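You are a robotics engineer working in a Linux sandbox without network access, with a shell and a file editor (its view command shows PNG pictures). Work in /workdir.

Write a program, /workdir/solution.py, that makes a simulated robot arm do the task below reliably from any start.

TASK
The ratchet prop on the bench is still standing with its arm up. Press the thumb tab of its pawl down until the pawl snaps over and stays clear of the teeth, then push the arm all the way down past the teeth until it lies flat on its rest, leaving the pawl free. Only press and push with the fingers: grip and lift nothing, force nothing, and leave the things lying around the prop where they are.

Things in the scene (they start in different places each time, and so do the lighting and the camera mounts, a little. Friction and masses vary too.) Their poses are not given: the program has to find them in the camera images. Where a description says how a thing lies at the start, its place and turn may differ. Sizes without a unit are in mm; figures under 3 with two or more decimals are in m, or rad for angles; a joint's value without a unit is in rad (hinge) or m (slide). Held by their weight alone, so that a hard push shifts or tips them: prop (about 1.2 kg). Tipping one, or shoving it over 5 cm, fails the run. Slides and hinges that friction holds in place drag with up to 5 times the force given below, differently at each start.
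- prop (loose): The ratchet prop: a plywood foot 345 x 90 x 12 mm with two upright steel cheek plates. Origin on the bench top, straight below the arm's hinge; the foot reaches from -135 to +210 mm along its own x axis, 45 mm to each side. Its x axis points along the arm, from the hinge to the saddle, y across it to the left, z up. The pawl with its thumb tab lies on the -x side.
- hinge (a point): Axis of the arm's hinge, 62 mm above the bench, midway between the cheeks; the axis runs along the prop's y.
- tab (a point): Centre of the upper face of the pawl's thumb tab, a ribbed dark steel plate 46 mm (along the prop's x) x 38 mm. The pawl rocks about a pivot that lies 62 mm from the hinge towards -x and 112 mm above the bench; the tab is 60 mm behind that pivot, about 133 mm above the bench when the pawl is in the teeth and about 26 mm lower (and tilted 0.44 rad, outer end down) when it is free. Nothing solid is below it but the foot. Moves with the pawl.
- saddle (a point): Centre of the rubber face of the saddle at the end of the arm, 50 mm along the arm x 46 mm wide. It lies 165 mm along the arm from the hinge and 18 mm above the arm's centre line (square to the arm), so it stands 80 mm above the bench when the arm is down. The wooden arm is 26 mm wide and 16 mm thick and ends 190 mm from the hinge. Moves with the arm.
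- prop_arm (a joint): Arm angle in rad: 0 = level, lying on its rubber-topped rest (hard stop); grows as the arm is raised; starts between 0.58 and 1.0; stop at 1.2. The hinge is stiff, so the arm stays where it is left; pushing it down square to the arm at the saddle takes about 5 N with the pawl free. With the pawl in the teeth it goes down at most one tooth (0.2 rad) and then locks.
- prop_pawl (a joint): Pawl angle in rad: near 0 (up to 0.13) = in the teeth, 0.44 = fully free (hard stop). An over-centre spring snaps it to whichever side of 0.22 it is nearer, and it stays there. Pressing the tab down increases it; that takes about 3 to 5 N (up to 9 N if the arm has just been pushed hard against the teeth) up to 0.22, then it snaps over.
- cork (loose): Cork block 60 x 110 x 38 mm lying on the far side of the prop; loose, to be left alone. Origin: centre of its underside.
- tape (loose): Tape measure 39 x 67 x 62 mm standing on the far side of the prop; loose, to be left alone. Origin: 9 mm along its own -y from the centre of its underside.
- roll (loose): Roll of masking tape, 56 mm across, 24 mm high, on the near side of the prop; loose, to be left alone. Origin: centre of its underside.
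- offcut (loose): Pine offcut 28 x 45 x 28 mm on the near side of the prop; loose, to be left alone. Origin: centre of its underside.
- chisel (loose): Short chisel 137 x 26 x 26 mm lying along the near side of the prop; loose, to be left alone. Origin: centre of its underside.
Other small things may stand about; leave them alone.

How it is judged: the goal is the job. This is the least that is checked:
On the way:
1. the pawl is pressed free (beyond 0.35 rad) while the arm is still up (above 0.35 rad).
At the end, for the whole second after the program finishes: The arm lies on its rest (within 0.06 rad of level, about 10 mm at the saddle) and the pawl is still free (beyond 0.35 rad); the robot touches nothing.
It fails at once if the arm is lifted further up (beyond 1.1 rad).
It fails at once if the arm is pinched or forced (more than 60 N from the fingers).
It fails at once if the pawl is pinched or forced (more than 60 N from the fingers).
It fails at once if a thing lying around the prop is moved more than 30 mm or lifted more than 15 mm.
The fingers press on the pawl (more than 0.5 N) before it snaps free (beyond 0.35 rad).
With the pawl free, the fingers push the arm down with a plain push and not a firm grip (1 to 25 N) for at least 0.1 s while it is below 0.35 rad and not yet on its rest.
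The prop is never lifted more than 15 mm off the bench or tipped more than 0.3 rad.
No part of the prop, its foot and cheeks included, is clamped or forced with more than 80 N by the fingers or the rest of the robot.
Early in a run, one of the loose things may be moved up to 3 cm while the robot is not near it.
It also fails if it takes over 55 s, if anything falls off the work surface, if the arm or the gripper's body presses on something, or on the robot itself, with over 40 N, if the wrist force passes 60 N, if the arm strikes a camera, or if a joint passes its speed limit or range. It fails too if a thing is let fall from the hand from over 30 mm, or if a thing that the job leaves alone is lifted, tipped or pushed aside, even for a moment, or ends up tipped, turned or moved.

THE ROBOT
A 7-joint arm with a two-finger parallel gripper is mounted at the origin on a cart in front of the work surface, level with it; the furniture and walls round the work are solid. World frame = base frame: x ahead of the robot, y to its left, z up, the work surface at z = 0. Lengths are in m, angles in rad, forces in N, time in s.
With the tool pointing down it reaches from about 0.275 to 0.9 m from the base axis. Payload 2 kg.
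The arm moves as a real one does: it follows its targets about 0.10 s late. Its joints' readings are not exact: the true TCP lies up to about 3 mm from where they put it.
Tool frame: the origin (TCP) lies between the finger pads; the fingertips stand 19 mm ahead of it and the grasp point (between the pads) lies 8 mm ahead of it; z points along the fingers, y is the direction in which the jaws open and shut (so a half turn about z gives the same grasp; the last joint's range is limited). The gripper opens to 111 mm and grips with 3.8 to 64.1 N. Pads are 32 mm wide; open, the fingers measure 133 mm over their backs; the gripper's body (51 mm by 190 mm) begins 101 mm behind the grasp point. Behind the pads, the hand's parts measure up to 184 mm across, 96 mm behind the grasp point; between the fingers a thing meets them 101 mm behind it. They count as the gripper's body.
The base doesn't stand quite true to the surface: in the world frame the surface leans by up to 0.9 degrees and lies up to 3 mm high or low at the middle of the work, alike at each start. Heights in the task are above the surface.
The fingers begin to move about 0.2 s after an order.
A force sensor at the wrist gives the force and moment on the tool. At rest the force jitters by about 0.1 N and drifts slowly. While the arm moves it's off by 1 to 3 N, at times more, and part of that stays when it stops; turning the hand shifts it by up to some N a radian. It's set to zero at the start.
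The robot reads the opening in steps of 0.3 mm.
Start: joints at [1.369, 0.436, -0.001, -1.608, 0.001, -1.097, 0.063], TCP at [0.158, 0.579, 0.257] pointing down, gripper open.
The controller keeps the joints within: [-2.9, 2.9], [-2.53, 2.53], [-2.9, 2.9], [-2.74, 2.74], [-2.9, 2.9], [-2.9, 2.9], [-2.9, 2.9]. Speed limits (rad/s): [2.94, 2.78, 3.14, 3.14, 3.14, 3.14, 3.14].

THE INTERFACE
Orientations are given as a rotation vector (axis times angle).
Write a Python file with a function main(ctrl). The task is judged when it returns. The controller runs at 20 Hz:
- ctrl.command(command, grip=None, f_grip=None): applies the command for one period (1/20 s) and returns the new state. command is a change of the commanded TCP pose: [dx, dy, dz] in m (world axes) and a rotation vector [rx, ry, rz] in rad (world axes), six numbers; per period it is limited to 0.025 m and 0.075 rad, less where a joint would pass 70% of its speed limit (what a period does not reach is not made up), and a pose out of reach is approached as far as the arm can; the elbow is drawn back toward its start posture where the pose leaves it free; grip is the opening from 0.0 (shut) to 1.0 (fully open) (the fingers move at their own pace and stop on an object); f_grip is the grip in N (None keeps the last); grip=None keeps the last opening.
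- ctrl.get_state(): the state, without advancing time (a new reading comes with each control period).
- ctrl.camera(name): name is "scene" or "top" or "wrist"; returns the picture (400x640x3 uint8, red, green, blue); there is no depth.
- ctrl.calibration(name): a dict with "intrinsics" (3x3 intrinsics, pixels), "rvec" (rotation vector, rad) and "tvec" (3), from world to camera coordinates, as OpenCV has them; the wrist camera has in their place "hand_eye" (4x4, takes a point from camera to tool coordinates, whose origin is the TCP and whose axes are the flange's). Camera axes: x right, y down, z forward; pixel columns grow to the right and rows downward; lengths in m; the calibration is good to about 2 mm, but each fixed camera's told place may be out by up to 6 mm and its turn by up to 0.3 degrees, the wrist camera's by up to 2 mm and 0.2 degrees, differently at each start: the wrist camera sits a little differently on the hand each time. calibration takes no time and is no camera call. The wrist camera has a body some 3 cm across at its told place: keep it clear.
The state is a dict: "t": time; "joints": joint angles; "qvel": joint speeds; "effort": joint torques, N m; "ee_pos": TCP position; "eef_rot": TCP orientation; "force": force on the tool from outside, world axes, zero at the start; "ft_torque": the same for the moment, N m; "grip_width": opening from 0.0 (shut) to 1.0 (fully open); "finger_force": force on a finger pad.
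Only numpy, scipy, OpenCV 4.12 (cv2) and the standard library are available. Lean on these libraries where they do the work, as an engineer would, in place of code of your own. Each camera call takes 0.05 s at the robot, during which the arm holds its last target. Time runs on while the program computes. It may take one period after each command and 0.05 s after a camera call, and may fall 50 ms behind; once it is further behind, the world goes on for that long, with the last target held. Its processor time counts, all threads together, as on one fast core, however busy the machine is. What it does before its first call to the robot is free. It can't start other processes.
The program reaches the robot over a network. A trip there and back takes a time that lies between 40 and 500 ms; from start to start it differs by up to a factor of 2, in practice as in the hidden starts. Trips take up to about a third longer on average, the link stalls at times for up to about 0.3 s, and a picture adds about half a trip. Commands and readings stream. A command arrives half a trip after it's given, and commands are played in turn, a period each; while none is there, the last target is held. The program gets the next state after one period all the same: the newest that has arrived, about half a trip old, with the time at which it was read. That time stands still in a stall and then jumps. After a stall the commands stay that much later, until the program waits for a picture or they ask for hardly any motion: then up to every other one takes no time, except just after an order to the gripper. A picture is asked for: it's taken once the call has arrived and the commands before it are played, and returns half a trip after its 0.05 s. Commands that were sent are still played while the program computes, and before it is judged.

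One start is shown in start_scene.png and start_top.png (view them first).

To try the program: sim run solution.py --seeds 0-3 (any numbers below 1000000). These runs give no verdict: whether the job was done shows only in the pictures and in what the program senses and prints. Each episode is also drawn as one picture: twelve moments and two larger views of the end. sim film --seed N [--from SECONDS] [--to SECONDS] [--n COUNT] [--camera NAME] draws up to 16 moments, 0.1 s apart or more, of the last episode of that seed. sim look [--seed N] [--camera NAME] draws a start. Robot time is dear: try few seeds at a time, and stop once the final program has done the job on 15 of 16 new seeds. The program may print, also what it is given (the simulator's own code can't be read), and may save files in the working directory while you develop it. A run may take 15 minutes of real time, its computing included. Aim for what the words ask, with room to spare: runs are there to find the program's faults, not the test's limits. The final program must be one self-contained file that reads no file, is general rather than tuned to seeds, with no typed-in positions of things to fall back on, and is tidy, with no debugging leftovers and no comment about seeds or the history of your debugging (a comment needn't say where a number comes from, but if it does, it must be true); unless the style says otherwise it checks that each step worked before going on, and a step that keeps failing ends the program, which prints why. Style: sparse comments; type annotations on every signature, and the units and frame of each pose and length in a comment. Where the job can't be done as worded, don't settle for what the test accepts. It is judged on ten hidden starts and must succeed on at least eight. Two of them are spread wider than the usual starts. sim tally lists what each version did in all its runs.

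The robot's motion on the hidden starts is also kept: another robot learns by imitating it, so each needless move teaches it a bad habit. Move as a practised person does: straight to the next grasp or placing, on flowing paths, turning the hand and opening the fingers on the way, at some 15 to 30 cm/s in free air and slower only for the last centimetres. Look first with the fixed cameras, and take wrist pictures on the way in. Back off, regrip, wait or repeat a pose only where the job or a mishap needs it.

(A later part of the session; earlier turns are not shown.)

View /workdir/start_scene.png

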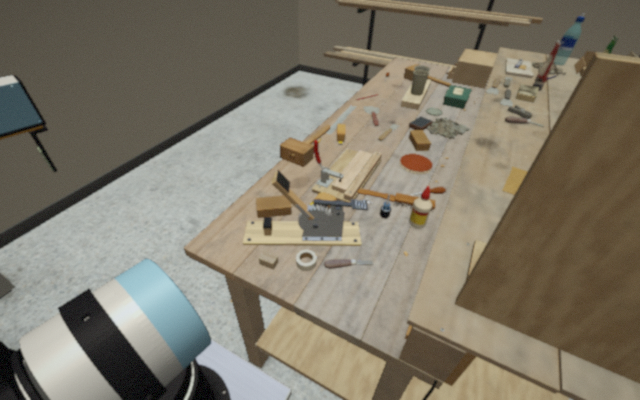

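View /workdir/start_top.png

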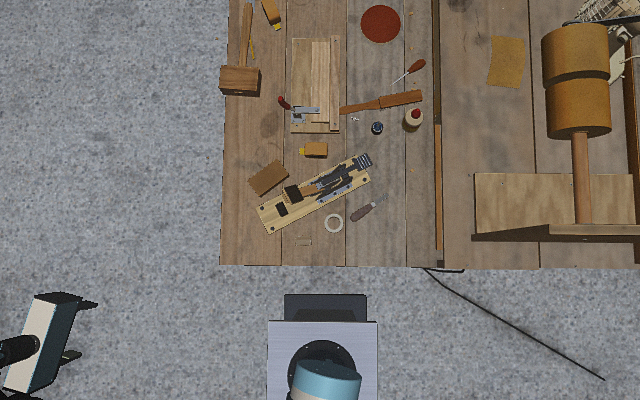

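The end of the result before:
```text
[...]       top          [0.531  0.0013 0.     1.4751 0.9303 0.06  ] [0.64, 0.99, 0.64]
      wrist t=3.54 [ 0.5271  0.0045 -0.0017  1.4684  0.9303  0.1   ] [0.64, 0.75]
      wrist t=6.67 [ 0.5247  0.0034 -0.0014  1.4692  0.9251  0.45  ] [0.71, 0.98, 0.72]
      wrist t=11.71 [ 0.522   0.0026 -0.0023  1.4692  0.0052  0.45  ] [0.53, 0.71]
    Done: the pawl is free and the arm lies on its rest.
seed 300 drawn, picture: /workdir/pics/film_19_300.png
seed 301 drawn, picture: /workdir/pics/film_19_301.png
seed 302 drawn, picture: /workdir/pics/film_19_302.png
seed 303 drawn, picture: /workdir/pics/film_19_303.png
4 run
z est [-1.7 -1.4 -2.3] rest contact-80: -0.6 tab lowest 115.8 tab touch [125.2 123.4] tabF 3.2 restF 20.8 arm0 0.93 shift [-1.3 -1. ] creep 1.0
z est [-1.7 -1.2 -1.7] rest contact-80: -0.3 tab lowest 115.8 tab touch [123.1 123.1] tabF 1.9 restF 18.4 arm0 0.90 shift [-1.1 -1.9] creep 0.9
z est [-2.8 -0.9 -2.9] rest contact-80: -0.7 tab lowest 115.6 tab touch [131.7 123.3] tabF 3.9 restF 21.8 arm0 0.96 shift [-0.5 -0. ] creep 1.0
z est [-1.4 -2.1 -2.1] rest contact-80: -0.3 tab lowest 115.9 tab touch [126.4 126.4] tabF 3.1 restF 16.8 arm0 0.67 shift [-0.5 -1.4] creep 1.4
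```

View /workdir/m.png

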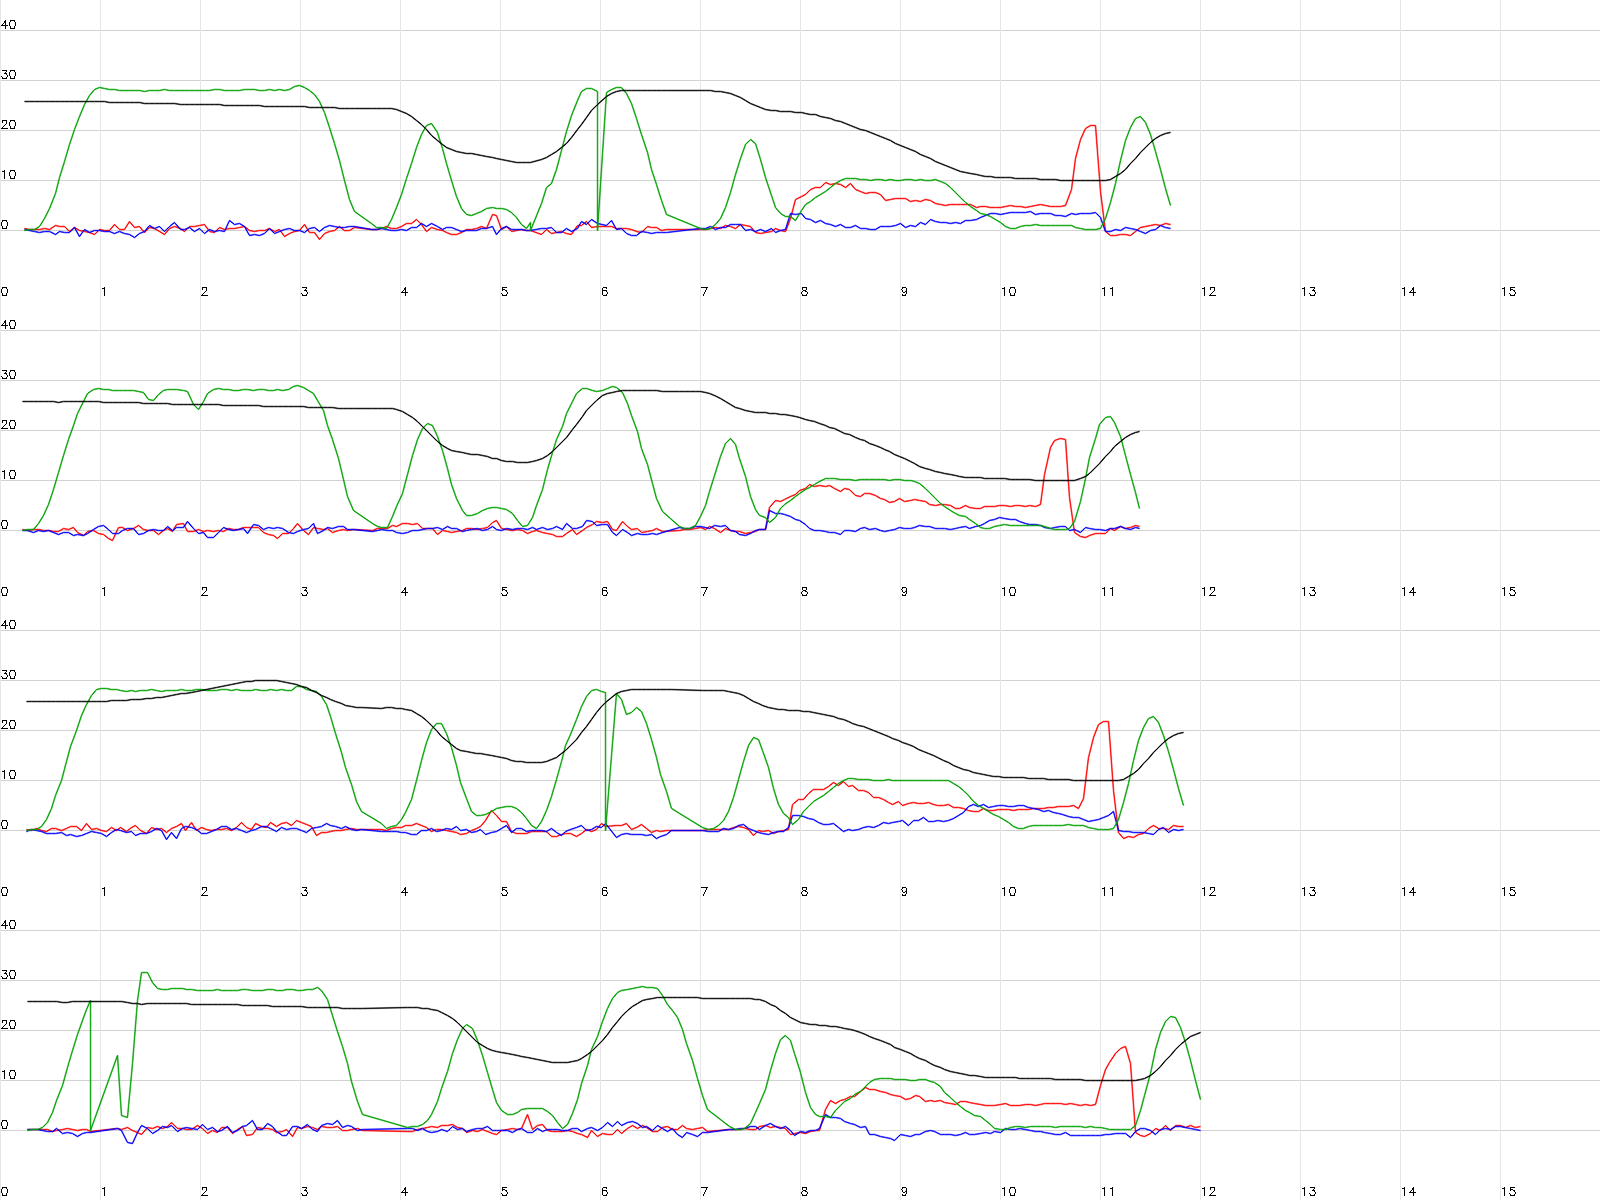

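```bash
cd /workdir; cat solution.py
```

View /workdir/pics/film_19_301.png

```text
"""Free the pawl of the ratchet prop, then push its arm down onto the rest.

Units are m, rad, N and s. "World" is the robot's base frame. The prop frame has its origin on
the bench below the hinge, x along the arm and z up. A prop pose is the vector
(x, y, z, yaw, arm angle, pawl angle), with the origin's place and the yaw in the world frame.
"""
from typing import Any, NamedTuple

import cv2
import numpy as np
from scipy.interpolate import BPoly
from scipy.ndimage import uniform_filter1d
from scipy.optimize import minimize
from scipy.spatial.transform import Rotation

X, Y, Z, YAW, ARM, PAWL = range(6)
FOOT_PART, ARM_PART, PAWL_PART = range(3)
PIVOTS = np.array([[0, 0, 0], [0, 0, 0.062], [-0.062, 0, 0.112]])  # m, prop frame, by part
SADDLE_RISE = 0.018  # m, rubber face above the arm's centre line
TAB_RISE = 0.021  # m, tab face above the pawl's pivot, in the pawl's frame
RIB_HEIGHT = 0.001  # m
ARM_LENGTH = 0.190  # m
PAWL_FREE = 0.35  # rad
PAWL_STOP = 0.44  # rad
ARM_DOWN = 0.06  # rad
SLACK = dict.fromkeys((X, Y), np.linspace(-0.002, 0.002, 5))  # m, world; misfit between parts
SEEN = 0.25  # least edge score at which a part counts as seen

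PERIOD = 0.05  # s
TIP_AHEAD = 0.019  # m, fingertips along tool z
TIP_HALF = 0.008  # m, half the thickness of the shut fingertips along tool y
UP = np.array([0.0, 0.0, 1.0])
FREE_SPEED = 0.28  # m/s
ACCELERATION = 0.6  # m/s^2
TURN_SPEED = 1.0  # rad/s
LANDING_SPEED = 0.009  # m/s
JAM_FORCE = 42.0  # N
ATTEMPTS = 3


class Failure(Exception):
    """A step cannot be completed."""


# ---------------------------------------------------------------- prop model

class Edges(NamedTuple):
    """Points on the prop's dark-to-light edges, in m, each relative to the pivot of its part."""
    point: np.ndarray
    normal: np.ndarray  # unit vector toward the light side
    dark: np.ndarray  # how far the dark side can be relied on
    light: np.ndarray  # how far the light side can be relied on
    part: np.ndarray

    def pick(self, which: np.ndarray | slice) -> "Edges":
        return Edges(*(field[which] for field in self))


def build_model() -> Edges:
    """Arguments of the helpers are in mm, in the frame of the part."""
    rows = []

    def line(part: int, start: tuple, end: tuple, normal: tuple, count: int,
             dark: float, light: float) -> None:
        for point in np.linspace(start, end, 2 * count + 1)[1::2]:
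            rows.append([*point, *normal, 0, dark, light, part])

    def plate(part: int, x0: float, x1: float, half: float, z: float, count: int,
              dark: float, light: float) -> None:
        for x, sign in ((x0, -1), (x1, 1)):
            line(part, (x, -half, z), (x, half, z), (sign, 0), count, dark, light)
            line(part, (x0, sign * half, z), (x1, sign * half, z), (0, sign), count, dark, light)

    def screw(x: float, y: float, z: float, radius: float, count: int, light: float) -> None:
        for angle in np.arange(count) * 2 * np.pi / count:
            c, s = np.cos(angle), np.sin(angle)
            rows.append([x + radius * c, y + radius * s, z, c, s, 0, radius, light, FOOT_PART])

    for side in (-1, 1):
        for x in (192, -118):
            screw(x, 34 * side, 14, 6, 8, 5)
        for x in (26, -20, -64):
            screw(x, 29.6 * side, 17, 4.5, 4, 2.5)
        line(FOOT_PART, (-77, 22 * side, 15), (38, 22 * side, 15), (0, side), 10, 12, 16)
        line(FOOT_PART, (-135, 45 * side, 12), (210, 45 * side, 12), (0, -side), 14, 10, 6)
    line(FOOT_PART, (210, -45, 12), (210, 45, 12), (-1, 0), 4, 10, 8)
    line(FOOT_PART, (-135, -45, 12), (-135, 45, 12), (1, 0), 4, 10, 8)
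    plate(FOOT_PART, 128, 152, 20, 54, 3, 10, 10)
    plate(ARM_PART, 140, 190, 23, 1000 * SADDLE_RISE, 7, 15, 15)
    plate(PAWL_PART, -83, -37, 19, 1000 * TAB_RISE, 5, 4, 12)
    for x in (-50, -58, -66, -74):
        for sign in (-1, 1):
            edge = x + 1.3 * sign
            line(PAWL_PART, (edge, -15, 22), (edge, 15, 22), (-sign, 0), 3, 2.7, 1.3)
    table = np.array(rows)
    return Edges(table[:, :3] / 1000, table[:, 3:6], table[:, 6] / 1000, table[:, 7] / 1000,
                 table[:, 8].astype(int))


MODEL = build_model()


def place(points: np.ndarray, parts: np.ndarray, poses: np.ndarray) -> np.ndarray:
    """Points (n, 3) of the given parts as world points (3, m, n) for prop poses (m, 6)."""
    poses, points = poses.astype(np.float32), points.astype(np.float32)
    pivots = PIVOTS[parts].astype(np.float32)
    pitch = np.c_[np.zeros(len(poses), np.float32), poses[:, ARM], poses[:, PAWL]]
    c, s = np.cos(pitch)[:, parts], np.sin(pitch)[:, parts]
    x = pivots[:, 0] + points[:, 0] * c - points[:, 2] * s
    z = pivots[:, 2] + points[:, 0] * s + points[:, 2] * c
    c, s = np.cos(poses[:, [YAW]]), np.sin(poses[:, [YAW]])
    return np.array([poses[:, [X]] + c * x - s * points[:, 1],
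                     poses[:, [Y]] + s * x + c * points[:, 1], poses[:, [Z]] + z])


def on_part(pose: np.ndarray, part: int, x: float, z: float) -> np.ndarray:
    """World place (m) of the point (x, 0, z), given in m from the part's pivot in its frame."""
    return place(np.array([[x, 0, z]]), np.array([part]), pose[None])[:, 0, 0].astype(float)


def along(pose: np.ndarray) -> np.ndarray:
    """The prop's x axis in the world frame."""
    return np.array([np.cos(pose[YAW]), np.sin(pose[YAW]), 0.0])


def altered(pose: np.ndarray, index: int, value: float) -> np.ndarray:
    result = pose.copy()
    result[index] = value
    return result


# ---------------------------------------------------------------- vision

class View:
    """A picture with its projection from world points (m) to pixels."""

    def __init__(self, image: np.ndarray, projection: np.ndarray, edges: Edges,
                 hidden: np.ndarray | None = None) -> None:
        self.projection = projection.astype(np.float32)
        self.edges = edges
        # Wood is bright in the red channel, steel and rubber are dark.
        self.level = np.log(cv2.GaussianBlur(image[..., 0].astype(np.float32), (0, 0), 0.7) + 20)
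        if hidden is not None:
            self.level[hidden] = np.nan

    def sample(self, world: np.ndarray) -> np.ndarray:
        """Log brightness at world points (3, m, n); NaN where they are out of sight."""
        u, v, w = (row[0] * world[0] + row[1] * world[1] + row[2] * world[2] + row[3]
                   for row in self.projection)
        return cv2.remap(self.level, u / w, v / w, cv2.INTER_LINEAR,
                         borderMode=cv2.BORDER_CONSTANT, borderValue=np.nan)

    def contrast(self, poses: np.ndarray, edges: Edges, gap: float) -> np.ndarray:
        """Per pose and edge, -1 to 1: is it dark and light up to `gap` (m) to either side?"""
        dark = edges.point - edges.normal * np.minimum(edges.dark, gap)[:, None]
        light = edges.point + edges.normal * np.minimum(edges.light, gap)[:, None]
        step = (self.sample(place(light, edges.part, poses))
                - self.sample(place(dark, edges.part, poses)))
        return np.nan_to_num(np.tanh(step / 0.5))

    def score(self, poses: np.ndarray, edges: Edges, gap: float) -> np.ndarray:
        batches = np.array_split(poses, len(poses) // 500 + 1)
        return np.concatenate([self.contrast(b, edges, gap).mean(axis=1) for b in batches])

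    def match(self, pose: np.ndarray, part: int, gap: float = 0.002) -> float:
        edges = self.edges.pick(self.edges.part == part)
        return float(self.score(grid(pose, SLACK), edges, gap).max())


def grid(pose: np.ndarray, offsets: dict[int, np.ndarray]) -> np.ndarray:
    """All poses that differ from `pose` by the given offsets of its entries."""
    mesh = np.meshgrid(*offsets.values())
    poses = np.tile(pose, (mesh[0].size, 1))
    poses[:, list(offsets)] += np.column_stack([axis.ravel() for axis in mesh])
    return poses


def best(view: View, poses: np.ndarray, edges: Edges, gap: float) -> np.ndarray:
    return poses[np.argmax(view.score(poses, edges, gap))]


def scan_arm(view: View, pose: np.ndarray, gap: float) -> np.ndarray:
    if ARM_PART not in view.edges.part:
        return pose
    poses = grid(altered(pose, ARM, 0.0), {ARM: np.arange(-0.04, 1.2, 0.004)})
    return best(view, poses, view.edges.pick(view.edges.part == ARM_PART), gap)


def scan_pawl(view: View, pose: np.ndarray) -> np.ndarray:
    if PAWL_PART not in view.edges.part:
        return pose
    poses = grid(altered(pose, PAWL, 0.0), {PAWL: np.arange(-0.04, 0.52, 0.01), **SLACK})
    found = best(view, poses, view.edges.pick(view.edges.part == PAWL_PART), 0.0015)
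    return altered(pose, PAWL, found[PAWL])


def polish(view: View, pose: np.ndarray, edges: Edges, free: list[int], gap: float) -> np.ndarray:
    """Local fit of the pose entries listed in `free`."""
    steps = gap * np.diag([1.0, 1.0, 2.0, 6.0, 6.0, 15.0])[free]
    result = minimize(lambda v: -view.contrast((pose + v @ steps)[None], edges, gap).mean(),
                      np.zeros(len(free)), method="Nelder-Mead",
                      options={"initial_simplex": np.eye(len(free) + 1, len(free), -1),
                               "xatol": 0.1, "fatol": 1e-3, "maxfev": 250})
    return pose + result.x @ steps


def search_bench(view: View) -> np.ndarray:
    """Prop pose from the top camera, searched over the reachable bench and every yaw."""
    places = grid(np.array([0, 0, 0, 0, 0.8, 0.06]),
                  {X: np.arange(0.3, 0.85, 0.01), Y: np.arange(-0.45, 0.45, 0.01)})
    # Only places where the steel above the hinge would look dark are worth turning.
    steel = view.sample(place(np.array([[0, 0, 0.1]]), np.array([FOOT_PART]), places))[:, 0]
    places = places[steel < np.nanpercentile(steel, 12)]
    turns = grid(np.zeros(6), {YAW: np.arange(-np.pi, np.pi, 0.09)})
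    poses = (places[:, None] + turns).reshape(-1, 6)
    scores = view.score(poses, MODEL.pick(slice(None, None, 4)), 0.012)
    poses = poses[np.argsort(-scores)[:1500]]
    scores = view.score(poses, MODEL, 0.010)
    nearby = {X: np.linspace(-0.009, 0.009, 7), Y: np.linspace(-0.009, 0.009, 7),
              YAW: np.linspace(-0.06, 0.06, 5)}
    candidates = []
    for _ in range(5):
        pose = poses[np.argmax(scores)]
        scores[np.linalg.norm((poses - pose) * [1, 1, 0, 0.15, 0, 0], axis=1) < 0.02] = -1
        pose = best(view, grid(scan_arm(view, pose, 0.010), nearby), MODEL, 0.005)
        candidates.append(scan_arm(view, pose, 0.005))
    pose = best(view, np.array(candidates), MODEL, 0.004)
    return polish(view, pose, MODEL, [X, Y, YAW, ARM], 0.004)


def track(view: View, guess: np.ndarray, reach: float) -> np.ndarray:
    """Prop pose from a wrist picture, up to `reach` (m) from the guessed pose."""
    shifts = np.arange(-reach, reach + 1e-6, 0.005)
    poses = grid(guess, {X: shifts, Y: shifts, YAW: 5 * shifts})
    base = view.edges.pick(view.edges.part != ARM_PART)
    scores = view.score(poses, base.pick(slice(None, None, 3)), 0.008)
    poses = poses[np.argsort(-scores)[:400]]
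    poses = poses[np.argsort(-view.score(poses, base, 0.006))[:4]]
    shifts = np.linspace(-0.004, 0.004, 5)
    nearby = {X: shifts, Y: shifts, YAW: 6 * shifts, Z: np.array([-0.004, 0.002])}
    body = view.edges.pick(view.edges.part != PAWL_PART)
    poses = np.vstack([grid(scan_arm(view, pose, 0.005), nearby) for pose in poses])
    pose = best(view, poses, body, 0.003)
    free = [X, Y, Z, YAW, ARM] if ARM_PART in body.part else [X, Y, Z, YAW]
    for gap in (0.0025, 0.0012):
        pose = polish(view, scan_arm(view, pose, gap), body, free, gap)
    return scan_pawl(view, pose)


def top_view(image: np.ndarray, calibration: dict) -> View:
    rotation = Rotation.from_rotvec(calibration["rvec"]).as_matrix()
    return View(image, calibration["intrinsics"] @ np.c_[rotation, calibration["tvec"]], MODEL)


def wrist_view(image: np.ndarray, calibration: dict, state: dict, guess: np.ndarray,
               parts: list[int]) -> View:
    """View for fitting the foot and the given moving parts near the guessed prop pose."""
    from_tool = calibration["intrinsics"] @ np.linalg.inv(calibration["hand_eye"])[:3]
    tool = np.eye(4)
    tool[:3] = np.c_[Rotation.from_rotvec(state["eef_rot"]).as_matrix(), state["ee_pos"]]
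    # Outline of the shut fingers and the hand, with a margin: (y, z) in m, tool frame.
    half = [(0.010, 0.022), (0.014, -0.075), (0.12, -0.075), (0.12, -0.14)]
    outline = np.array([(0.018, y, z, 1) for y, z in half + [(-y, z) for y, z in half[::-1]]])
    pixels = cv2.convertPointsFromHomogeneous(outline @ from_tool.T)
    hidden = cv2.fillPoly(np.zeros(image.shape[:2], np.uint8), [pixels.astype(np.int32)], 1)
    # The camera looks in from the tool's +x side, so the prop hides the other side of its foot.
    side = np.sign(np.cross(UP, along(guess)) @ tool[:3, 0])
    foot = (MODEL.part == FOOT_PART) & (side * MODEL.point[:, 1] > -0.021)
    edges = MODEL.pick(foot | np.isin(MODEL.part, parts))
    return View(image, from_tool @ np.linalg.inv(tool), edges, hidden > 0)


# ---------------------------------------------------------------- motion

Leg = tuple[np.ndarray, float | np.ndarray]  # fingertip path (n, 3), m, world; speed limit, m/s


def curve(*controls: np.ndarray) -> np.ndarray:
    """Points on the Bezier curve with the given control points."""
    return BPoly(np.array(controls)[:, None], [0, 1])(np.linspace(0, 1, 120))


def schedule(legs: list[Leg], end_speed: float) -> np.ndarray:
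    """One point (m, world) per period along the joined legs, starting from rest."""
    points = np.vstack([legs[0][0][:1]] + [path[1:] for path, _ in legs])
    speed = np.concatenate([[0]] + [np.broadcast_to(v, len(path))[1:] for path, v in legs])
    speed[-1] = end_speed
    distance = np.r_[0, np.cumsum(np.linalg.norm(np.diff(points, axis=0), axis=1))]
    reachable = speed ** 2 + 2 * ACCELERATION * np.abs(distance[:, None] - distance)
    speed = np.sqrt(reachable.min(axis=1))
    times = np.r_[0, np.cumsum(2 * np.diff(distance) / (speed[1:] + speed[:-1] + 1e-9))]
    ticks = np.arange(0, times[-1] + (0 if end_speed else 2 * PERIOD), PERIOD)
    timed = np.column_stack([np.interp(ticks, times, axis) for axis in points.T])
    return uniform_filter1d(timed, 3, axis=0, mode="nearest")


class Robot:
    """Keeps the commanded fingertip place (m, world) and tool orientation; fingers stay shut."""

    def __init__(self, ctrl: Any) -> None:
        self.ctrl = ctrl
        self.state = ctrl.get_state()
        self.tip = self.measured_tip()
        self.rotation = Rotation.from_rotvec(self.state["eef_rot"])
        self.force_offset = np.array(self.state["force"])

    def measured_tip(self) -> np.ndarray:
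        return np.array(self.state["ee_pos"]) - TIP_AHEAD * UP

    def force(self) -> np.ndarray:
        return self.state["force"] - self.force_offset

    def step(self, tip: np.ndarray, rotation: Rotation | None = None) -> None:
        rotation = self.rotation if rotation is None else rotation
        turn = (rotation * self.rotation.inv()).as_rotvec()
        self.state = self.ctrl.command(np.r_[tip - self.tip, turn], grip=0.0, f_grip=10.0)
        self.tip, self.rotation = tip, rotation

    def follow(self, legs: list[Leg], rotation: Rotation | None = None,
               force_limit: float = np.inf, end_speed: float = 0.0) -> np.ndarray:
        """Run the legs, turning on the way, up to the force limit. Returns forces (N, world)."""
        points = schedule(legs, end_speed)
        start = self.rotation
        turn = np.zeros(3) if rotation is None else (rotation * start.inv()).as_rotvec()
        count = max(len(points), int(1.5 * np.linalg.norm(turn) / TURN_SPEED / PERIOD))
        forces = []
        for u in np.linspace(0, 1, count):
            tip = np.array([np.interp(u, np.linspace(0, 1, len(axis)), axis) for axis in points.T])
            self.step(tip, Rotation.from_rotvec(turn * u * u * (3 - 2 * u)) * start)
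            forces.append(self.force())
            if np.linalg.norm(forces[-1]) > force_limit:
                break
        return np.array(forces)

    def look(self, guess: np.ndarray, parts: list[int]) -> View:
        """Wrist picture, taken in free air as soon as the hand has arrived."""
        for _ in range(25):
            if np.linalg.norm(self.measured_tip() - self.tip) < 0.003:
                break
            self.step(self.tip)
        image = self.ctrl.camera("wrist")
        self.state = self.ctrl.get_state()
        self.force_offset = np.array(self.state["force"])
        # The controller drops whatever part of a command it cannot reach.
        if np.linalg.norm(self.measured_tip() - self.tip) > 0.003:
            self.tip = self.measured_tip()
        return wrist_view(image, self.ctrl.calibration("wrist"), self.state, guess, parts)


# ---------------------------------------------------------------- the job

def hand_rotation(pose: np.ndarray) -> Rotation:
    """Tool in the world: fingers down, jaws along the prop, camera away from the robot."""
    return Rotation.from_euler("xz", [np.pi, pose[YAW] % np.pi - np.pi / 2])


def on_tab(pose: np.ndarray, pawl: float) -> np.ndarray:
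    """Fingertip place (m, world) with the tips' inner edge on the tab at this pawl angle."""
    edge = on_part(altered(pose, PAWL, pawl), PAWL_PART, -0.053, TAB_RISE + RIB_HEIGHT)
    return edge - TIP_HALF * along(pose)


def on_saddle(pose: np.ndarray, arm: float, lift: float = 0.0) -> np.ndarray:
    """Fingertip place (m, world) with the tips' outer edge `lift` (m) off the saddle's face."""
    # Bearing toward the hinge while the arm is steep turns the push downward by friction,
    # so that it does not shove the prop along the bench.
    radius = np.interp(pose[ARM] - arm, [0.0, 0.2, 1.0], [0.179, 0.1765, 0.179])  # m from hinge
    edge = on_part(altered(pose, ARM, arm), ARM_PART, radius, SADDLE_RISE + lift)
    return edge - TIP_HALF * along(pose)


def find_prop(ctrl: Any) -> np.ndarray:
    for _ in range(ATTEMPTS):
        view = top_view(ctrl.camera("top"), ctrl.calibration("top"))
        pose = search_bench(view)
        if min(view.match(pose, part, 0.004) for part in (FOOT_PART, ARM_PART)) > SEEN:
            return pose
    raise Failure("the top camera does not show the prop")


def locate(robot: Robot, guess: np.ndarray, reach: float, fit: list[int],
           need: list[int]) -> np.ndarray:
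    """Prop pose from a wrist picture: the parts in `fit` are fitted, those in `need` must show."""
    for attempt in range(ATTEMPTS):
        view = robot.look(guess, fit)
        pose = track(view, guess, reach + 0.015 * attempt)
        if min(view.match(pose, part) for part in need) > SEEN:
            # The bench's known height is surer than the depth that one picture gives.
            return altered(pose, Z, 0.0)
    raise Failure("the wrist camera does not show the prop where it was expected")


def go_above_tab(robot: Robot, pose: np.ndarray) -> None:
    """Straight there, bowed upward as far as is needed to clear the raised arm."""
    goal = on_tab(pose, 0.0) + 0.025 * along(pose) + 0.09 * UP
    path = curve(robot.tip, goal)
    arm_end = on_part(pose, ARM_PART, ARM_LENGTH, SADDLE_RISE)
    distance = np.linalg.norm((path - arm_end)[:, :2], axis=1)
    near = distance < 0.10
    crest = np.clip(np.argmin(distance) / len(path), 0.5, 0.75)
    bow = np.sin(np.pi * np.linspace(0, 1, len(path)) ** (np.log(0.5) / np.log(crest)))
    lacking = (arm_end[2] + 0.04 - path[near, 2]) / np.maximum(bow[near], 0.4)
    path[:, 2] += bow * lacking.max(initial=0.0)
    robot.follow([(path, FREE_SPEED)], hand_rotation(pose))


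def press_tab(robot: Robot, pose: np.ndarray, pawl: float) -> None:
    """Press to the given pawl angle; the spring takes the pawl on to its stop."""
    stroke = np.array([on_tab(pose, angle) for angle in np.linspace(-0.06, pawl, 40)])
    approach = curve(robot.tip, stroke[0] + 0.045 * UP, stroke[0])
    robot.follow([(approach, FREE_SPEED), (stroke, 0.04)], hand_rotation(pose), force_limit=16.0)


def go_before_saddle(robot: Robot, pose: np.ndarray) -> None:
    """Arch over the raised pawl to where the camera sees both the tab and the saddle."""
    goal = on_saddle(pose, pose[ARM], 0.07)
    goal -= along(pose) * max(0.0, (goal - pose[:3]) @ along(pose) - 0.07)
    corner = np.r_[robot.tip[:2], goal[2]]
    robot.follow([(curve(robot.tip, corner, corner + (goal - corner) / 4, goal), FREE_SPEED)])


def free_pawl(robot: Robot, pose: np.ndarray) -> np.ndarray:
    for attempt in range(ATTEMPTS):
        go_above_tab(robot, pose)
        pose = locate(robot, pose, 0.045, [PAWL_PART], [FOOT_PART])
        press_tab(robot, pose, 0.33 + 0.06 * attempt)
        go_before_saddle(robot, pose)
        pose = locate(robot, altered(pose, PAWL, PAWL_STOP), 0.01, [ARM_PART, PAWL_PART],
                      [FOOT_PART, ARM_PART, PAWL_PART])
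        if pose[PAWL] > PAWL_FREE:
            return pose
    raise Failure("the pawl does not stay clear of the teeth")


def withdraw(robot: Robot) -> None:
    robot.follow([(curve(robot.tip, robot.tip + 0.1 * UP), FREE_SPEED)])


def push_arm(robot: Robot, pose: np.ndarray) -> float:
    """Follow the saddle's arc to just above the rest. Returns the hinge's drag (N) there."""
    angles = np.linspace(pose[ARM] + 0.05, 0.022, 200)
    arc = np.array([on_saddle(pose, angle) for angle in angles])
    speeds = np.minimum(np.interp(angles, [angles[-1], 0.18], [2 * LANDING_SPEED, 0.1]),
                        np.interp(pose[ARM] - angles, [0.0, 0.15], [0.04, 0.1]))
    approach = curve(robot.tip, on_saddle(pose, angles[0], 0.025), arc[0])
    forces = robot.follow([(approach, FREE_SPEED), (arc, speeds)], force_limit=JAM_FORCE,
                          end_speed=speeds[-1])
    if np.linalg.norm(forces[-1]) > JAM_FORCE:
        withdraw(robot)
        raise Failure("the arm jams on its way down")
    return max(float(np.median(forces[-10:, 2])), 0.0)


def land_arm(robot: Robot, pose: np.ndarray, drag: float) -> bool:
    """Creep down until the force rises above the drag. True if that is at the rest's height."""
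    level = on_saddle(pose, 0.0)[2]  # m, world z
    # Bounding the target's lead over the measured height bounds the force if readings come late.
    lead = 0.002 + drag / 7000  # m
    for _ in range(80):
        height = robot.measured_tip()[2]
        if robot.force()[2] > drag + 3.5:
            return bool(height < level + 0.006)
        if height < level - 0.007:
            break
        room = robot.tip[2] - (height - lead)
        robot.step(robot.tip - np.clip(room, 0.0, LANDING_SPEED * PERIOD) * UP)
    return False


def lower_arm(robot: Robot, pose: np.ndarray) -> None:
    for _ in range(ATTEMPTS):
        landed = land_arm(robot, pose, push_arm(robot, pose))
        withdraw(robot)
        pose = locate(robot, altered(pose, ARM, 0.0), 0.015, [ARM_PART], [FOOT_PART, ARM_PART])
        if landed and pose[ARM] < ARM_DOWN:
            return
    raise Failure("the arm does not go down onto its rest")


def main(ctrl: Any) -> None:
    try:
        pose = find_prop(ctrl)
        robot = Robot(ctrl)
        pose = free_pawl(robot, pose)
        lower_arm(robot, pose)
        print("Done: the pawl is free and the arm lies on its rest.")
    except Failure as failure:
        print(f"Stopped: {failure}.")
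```

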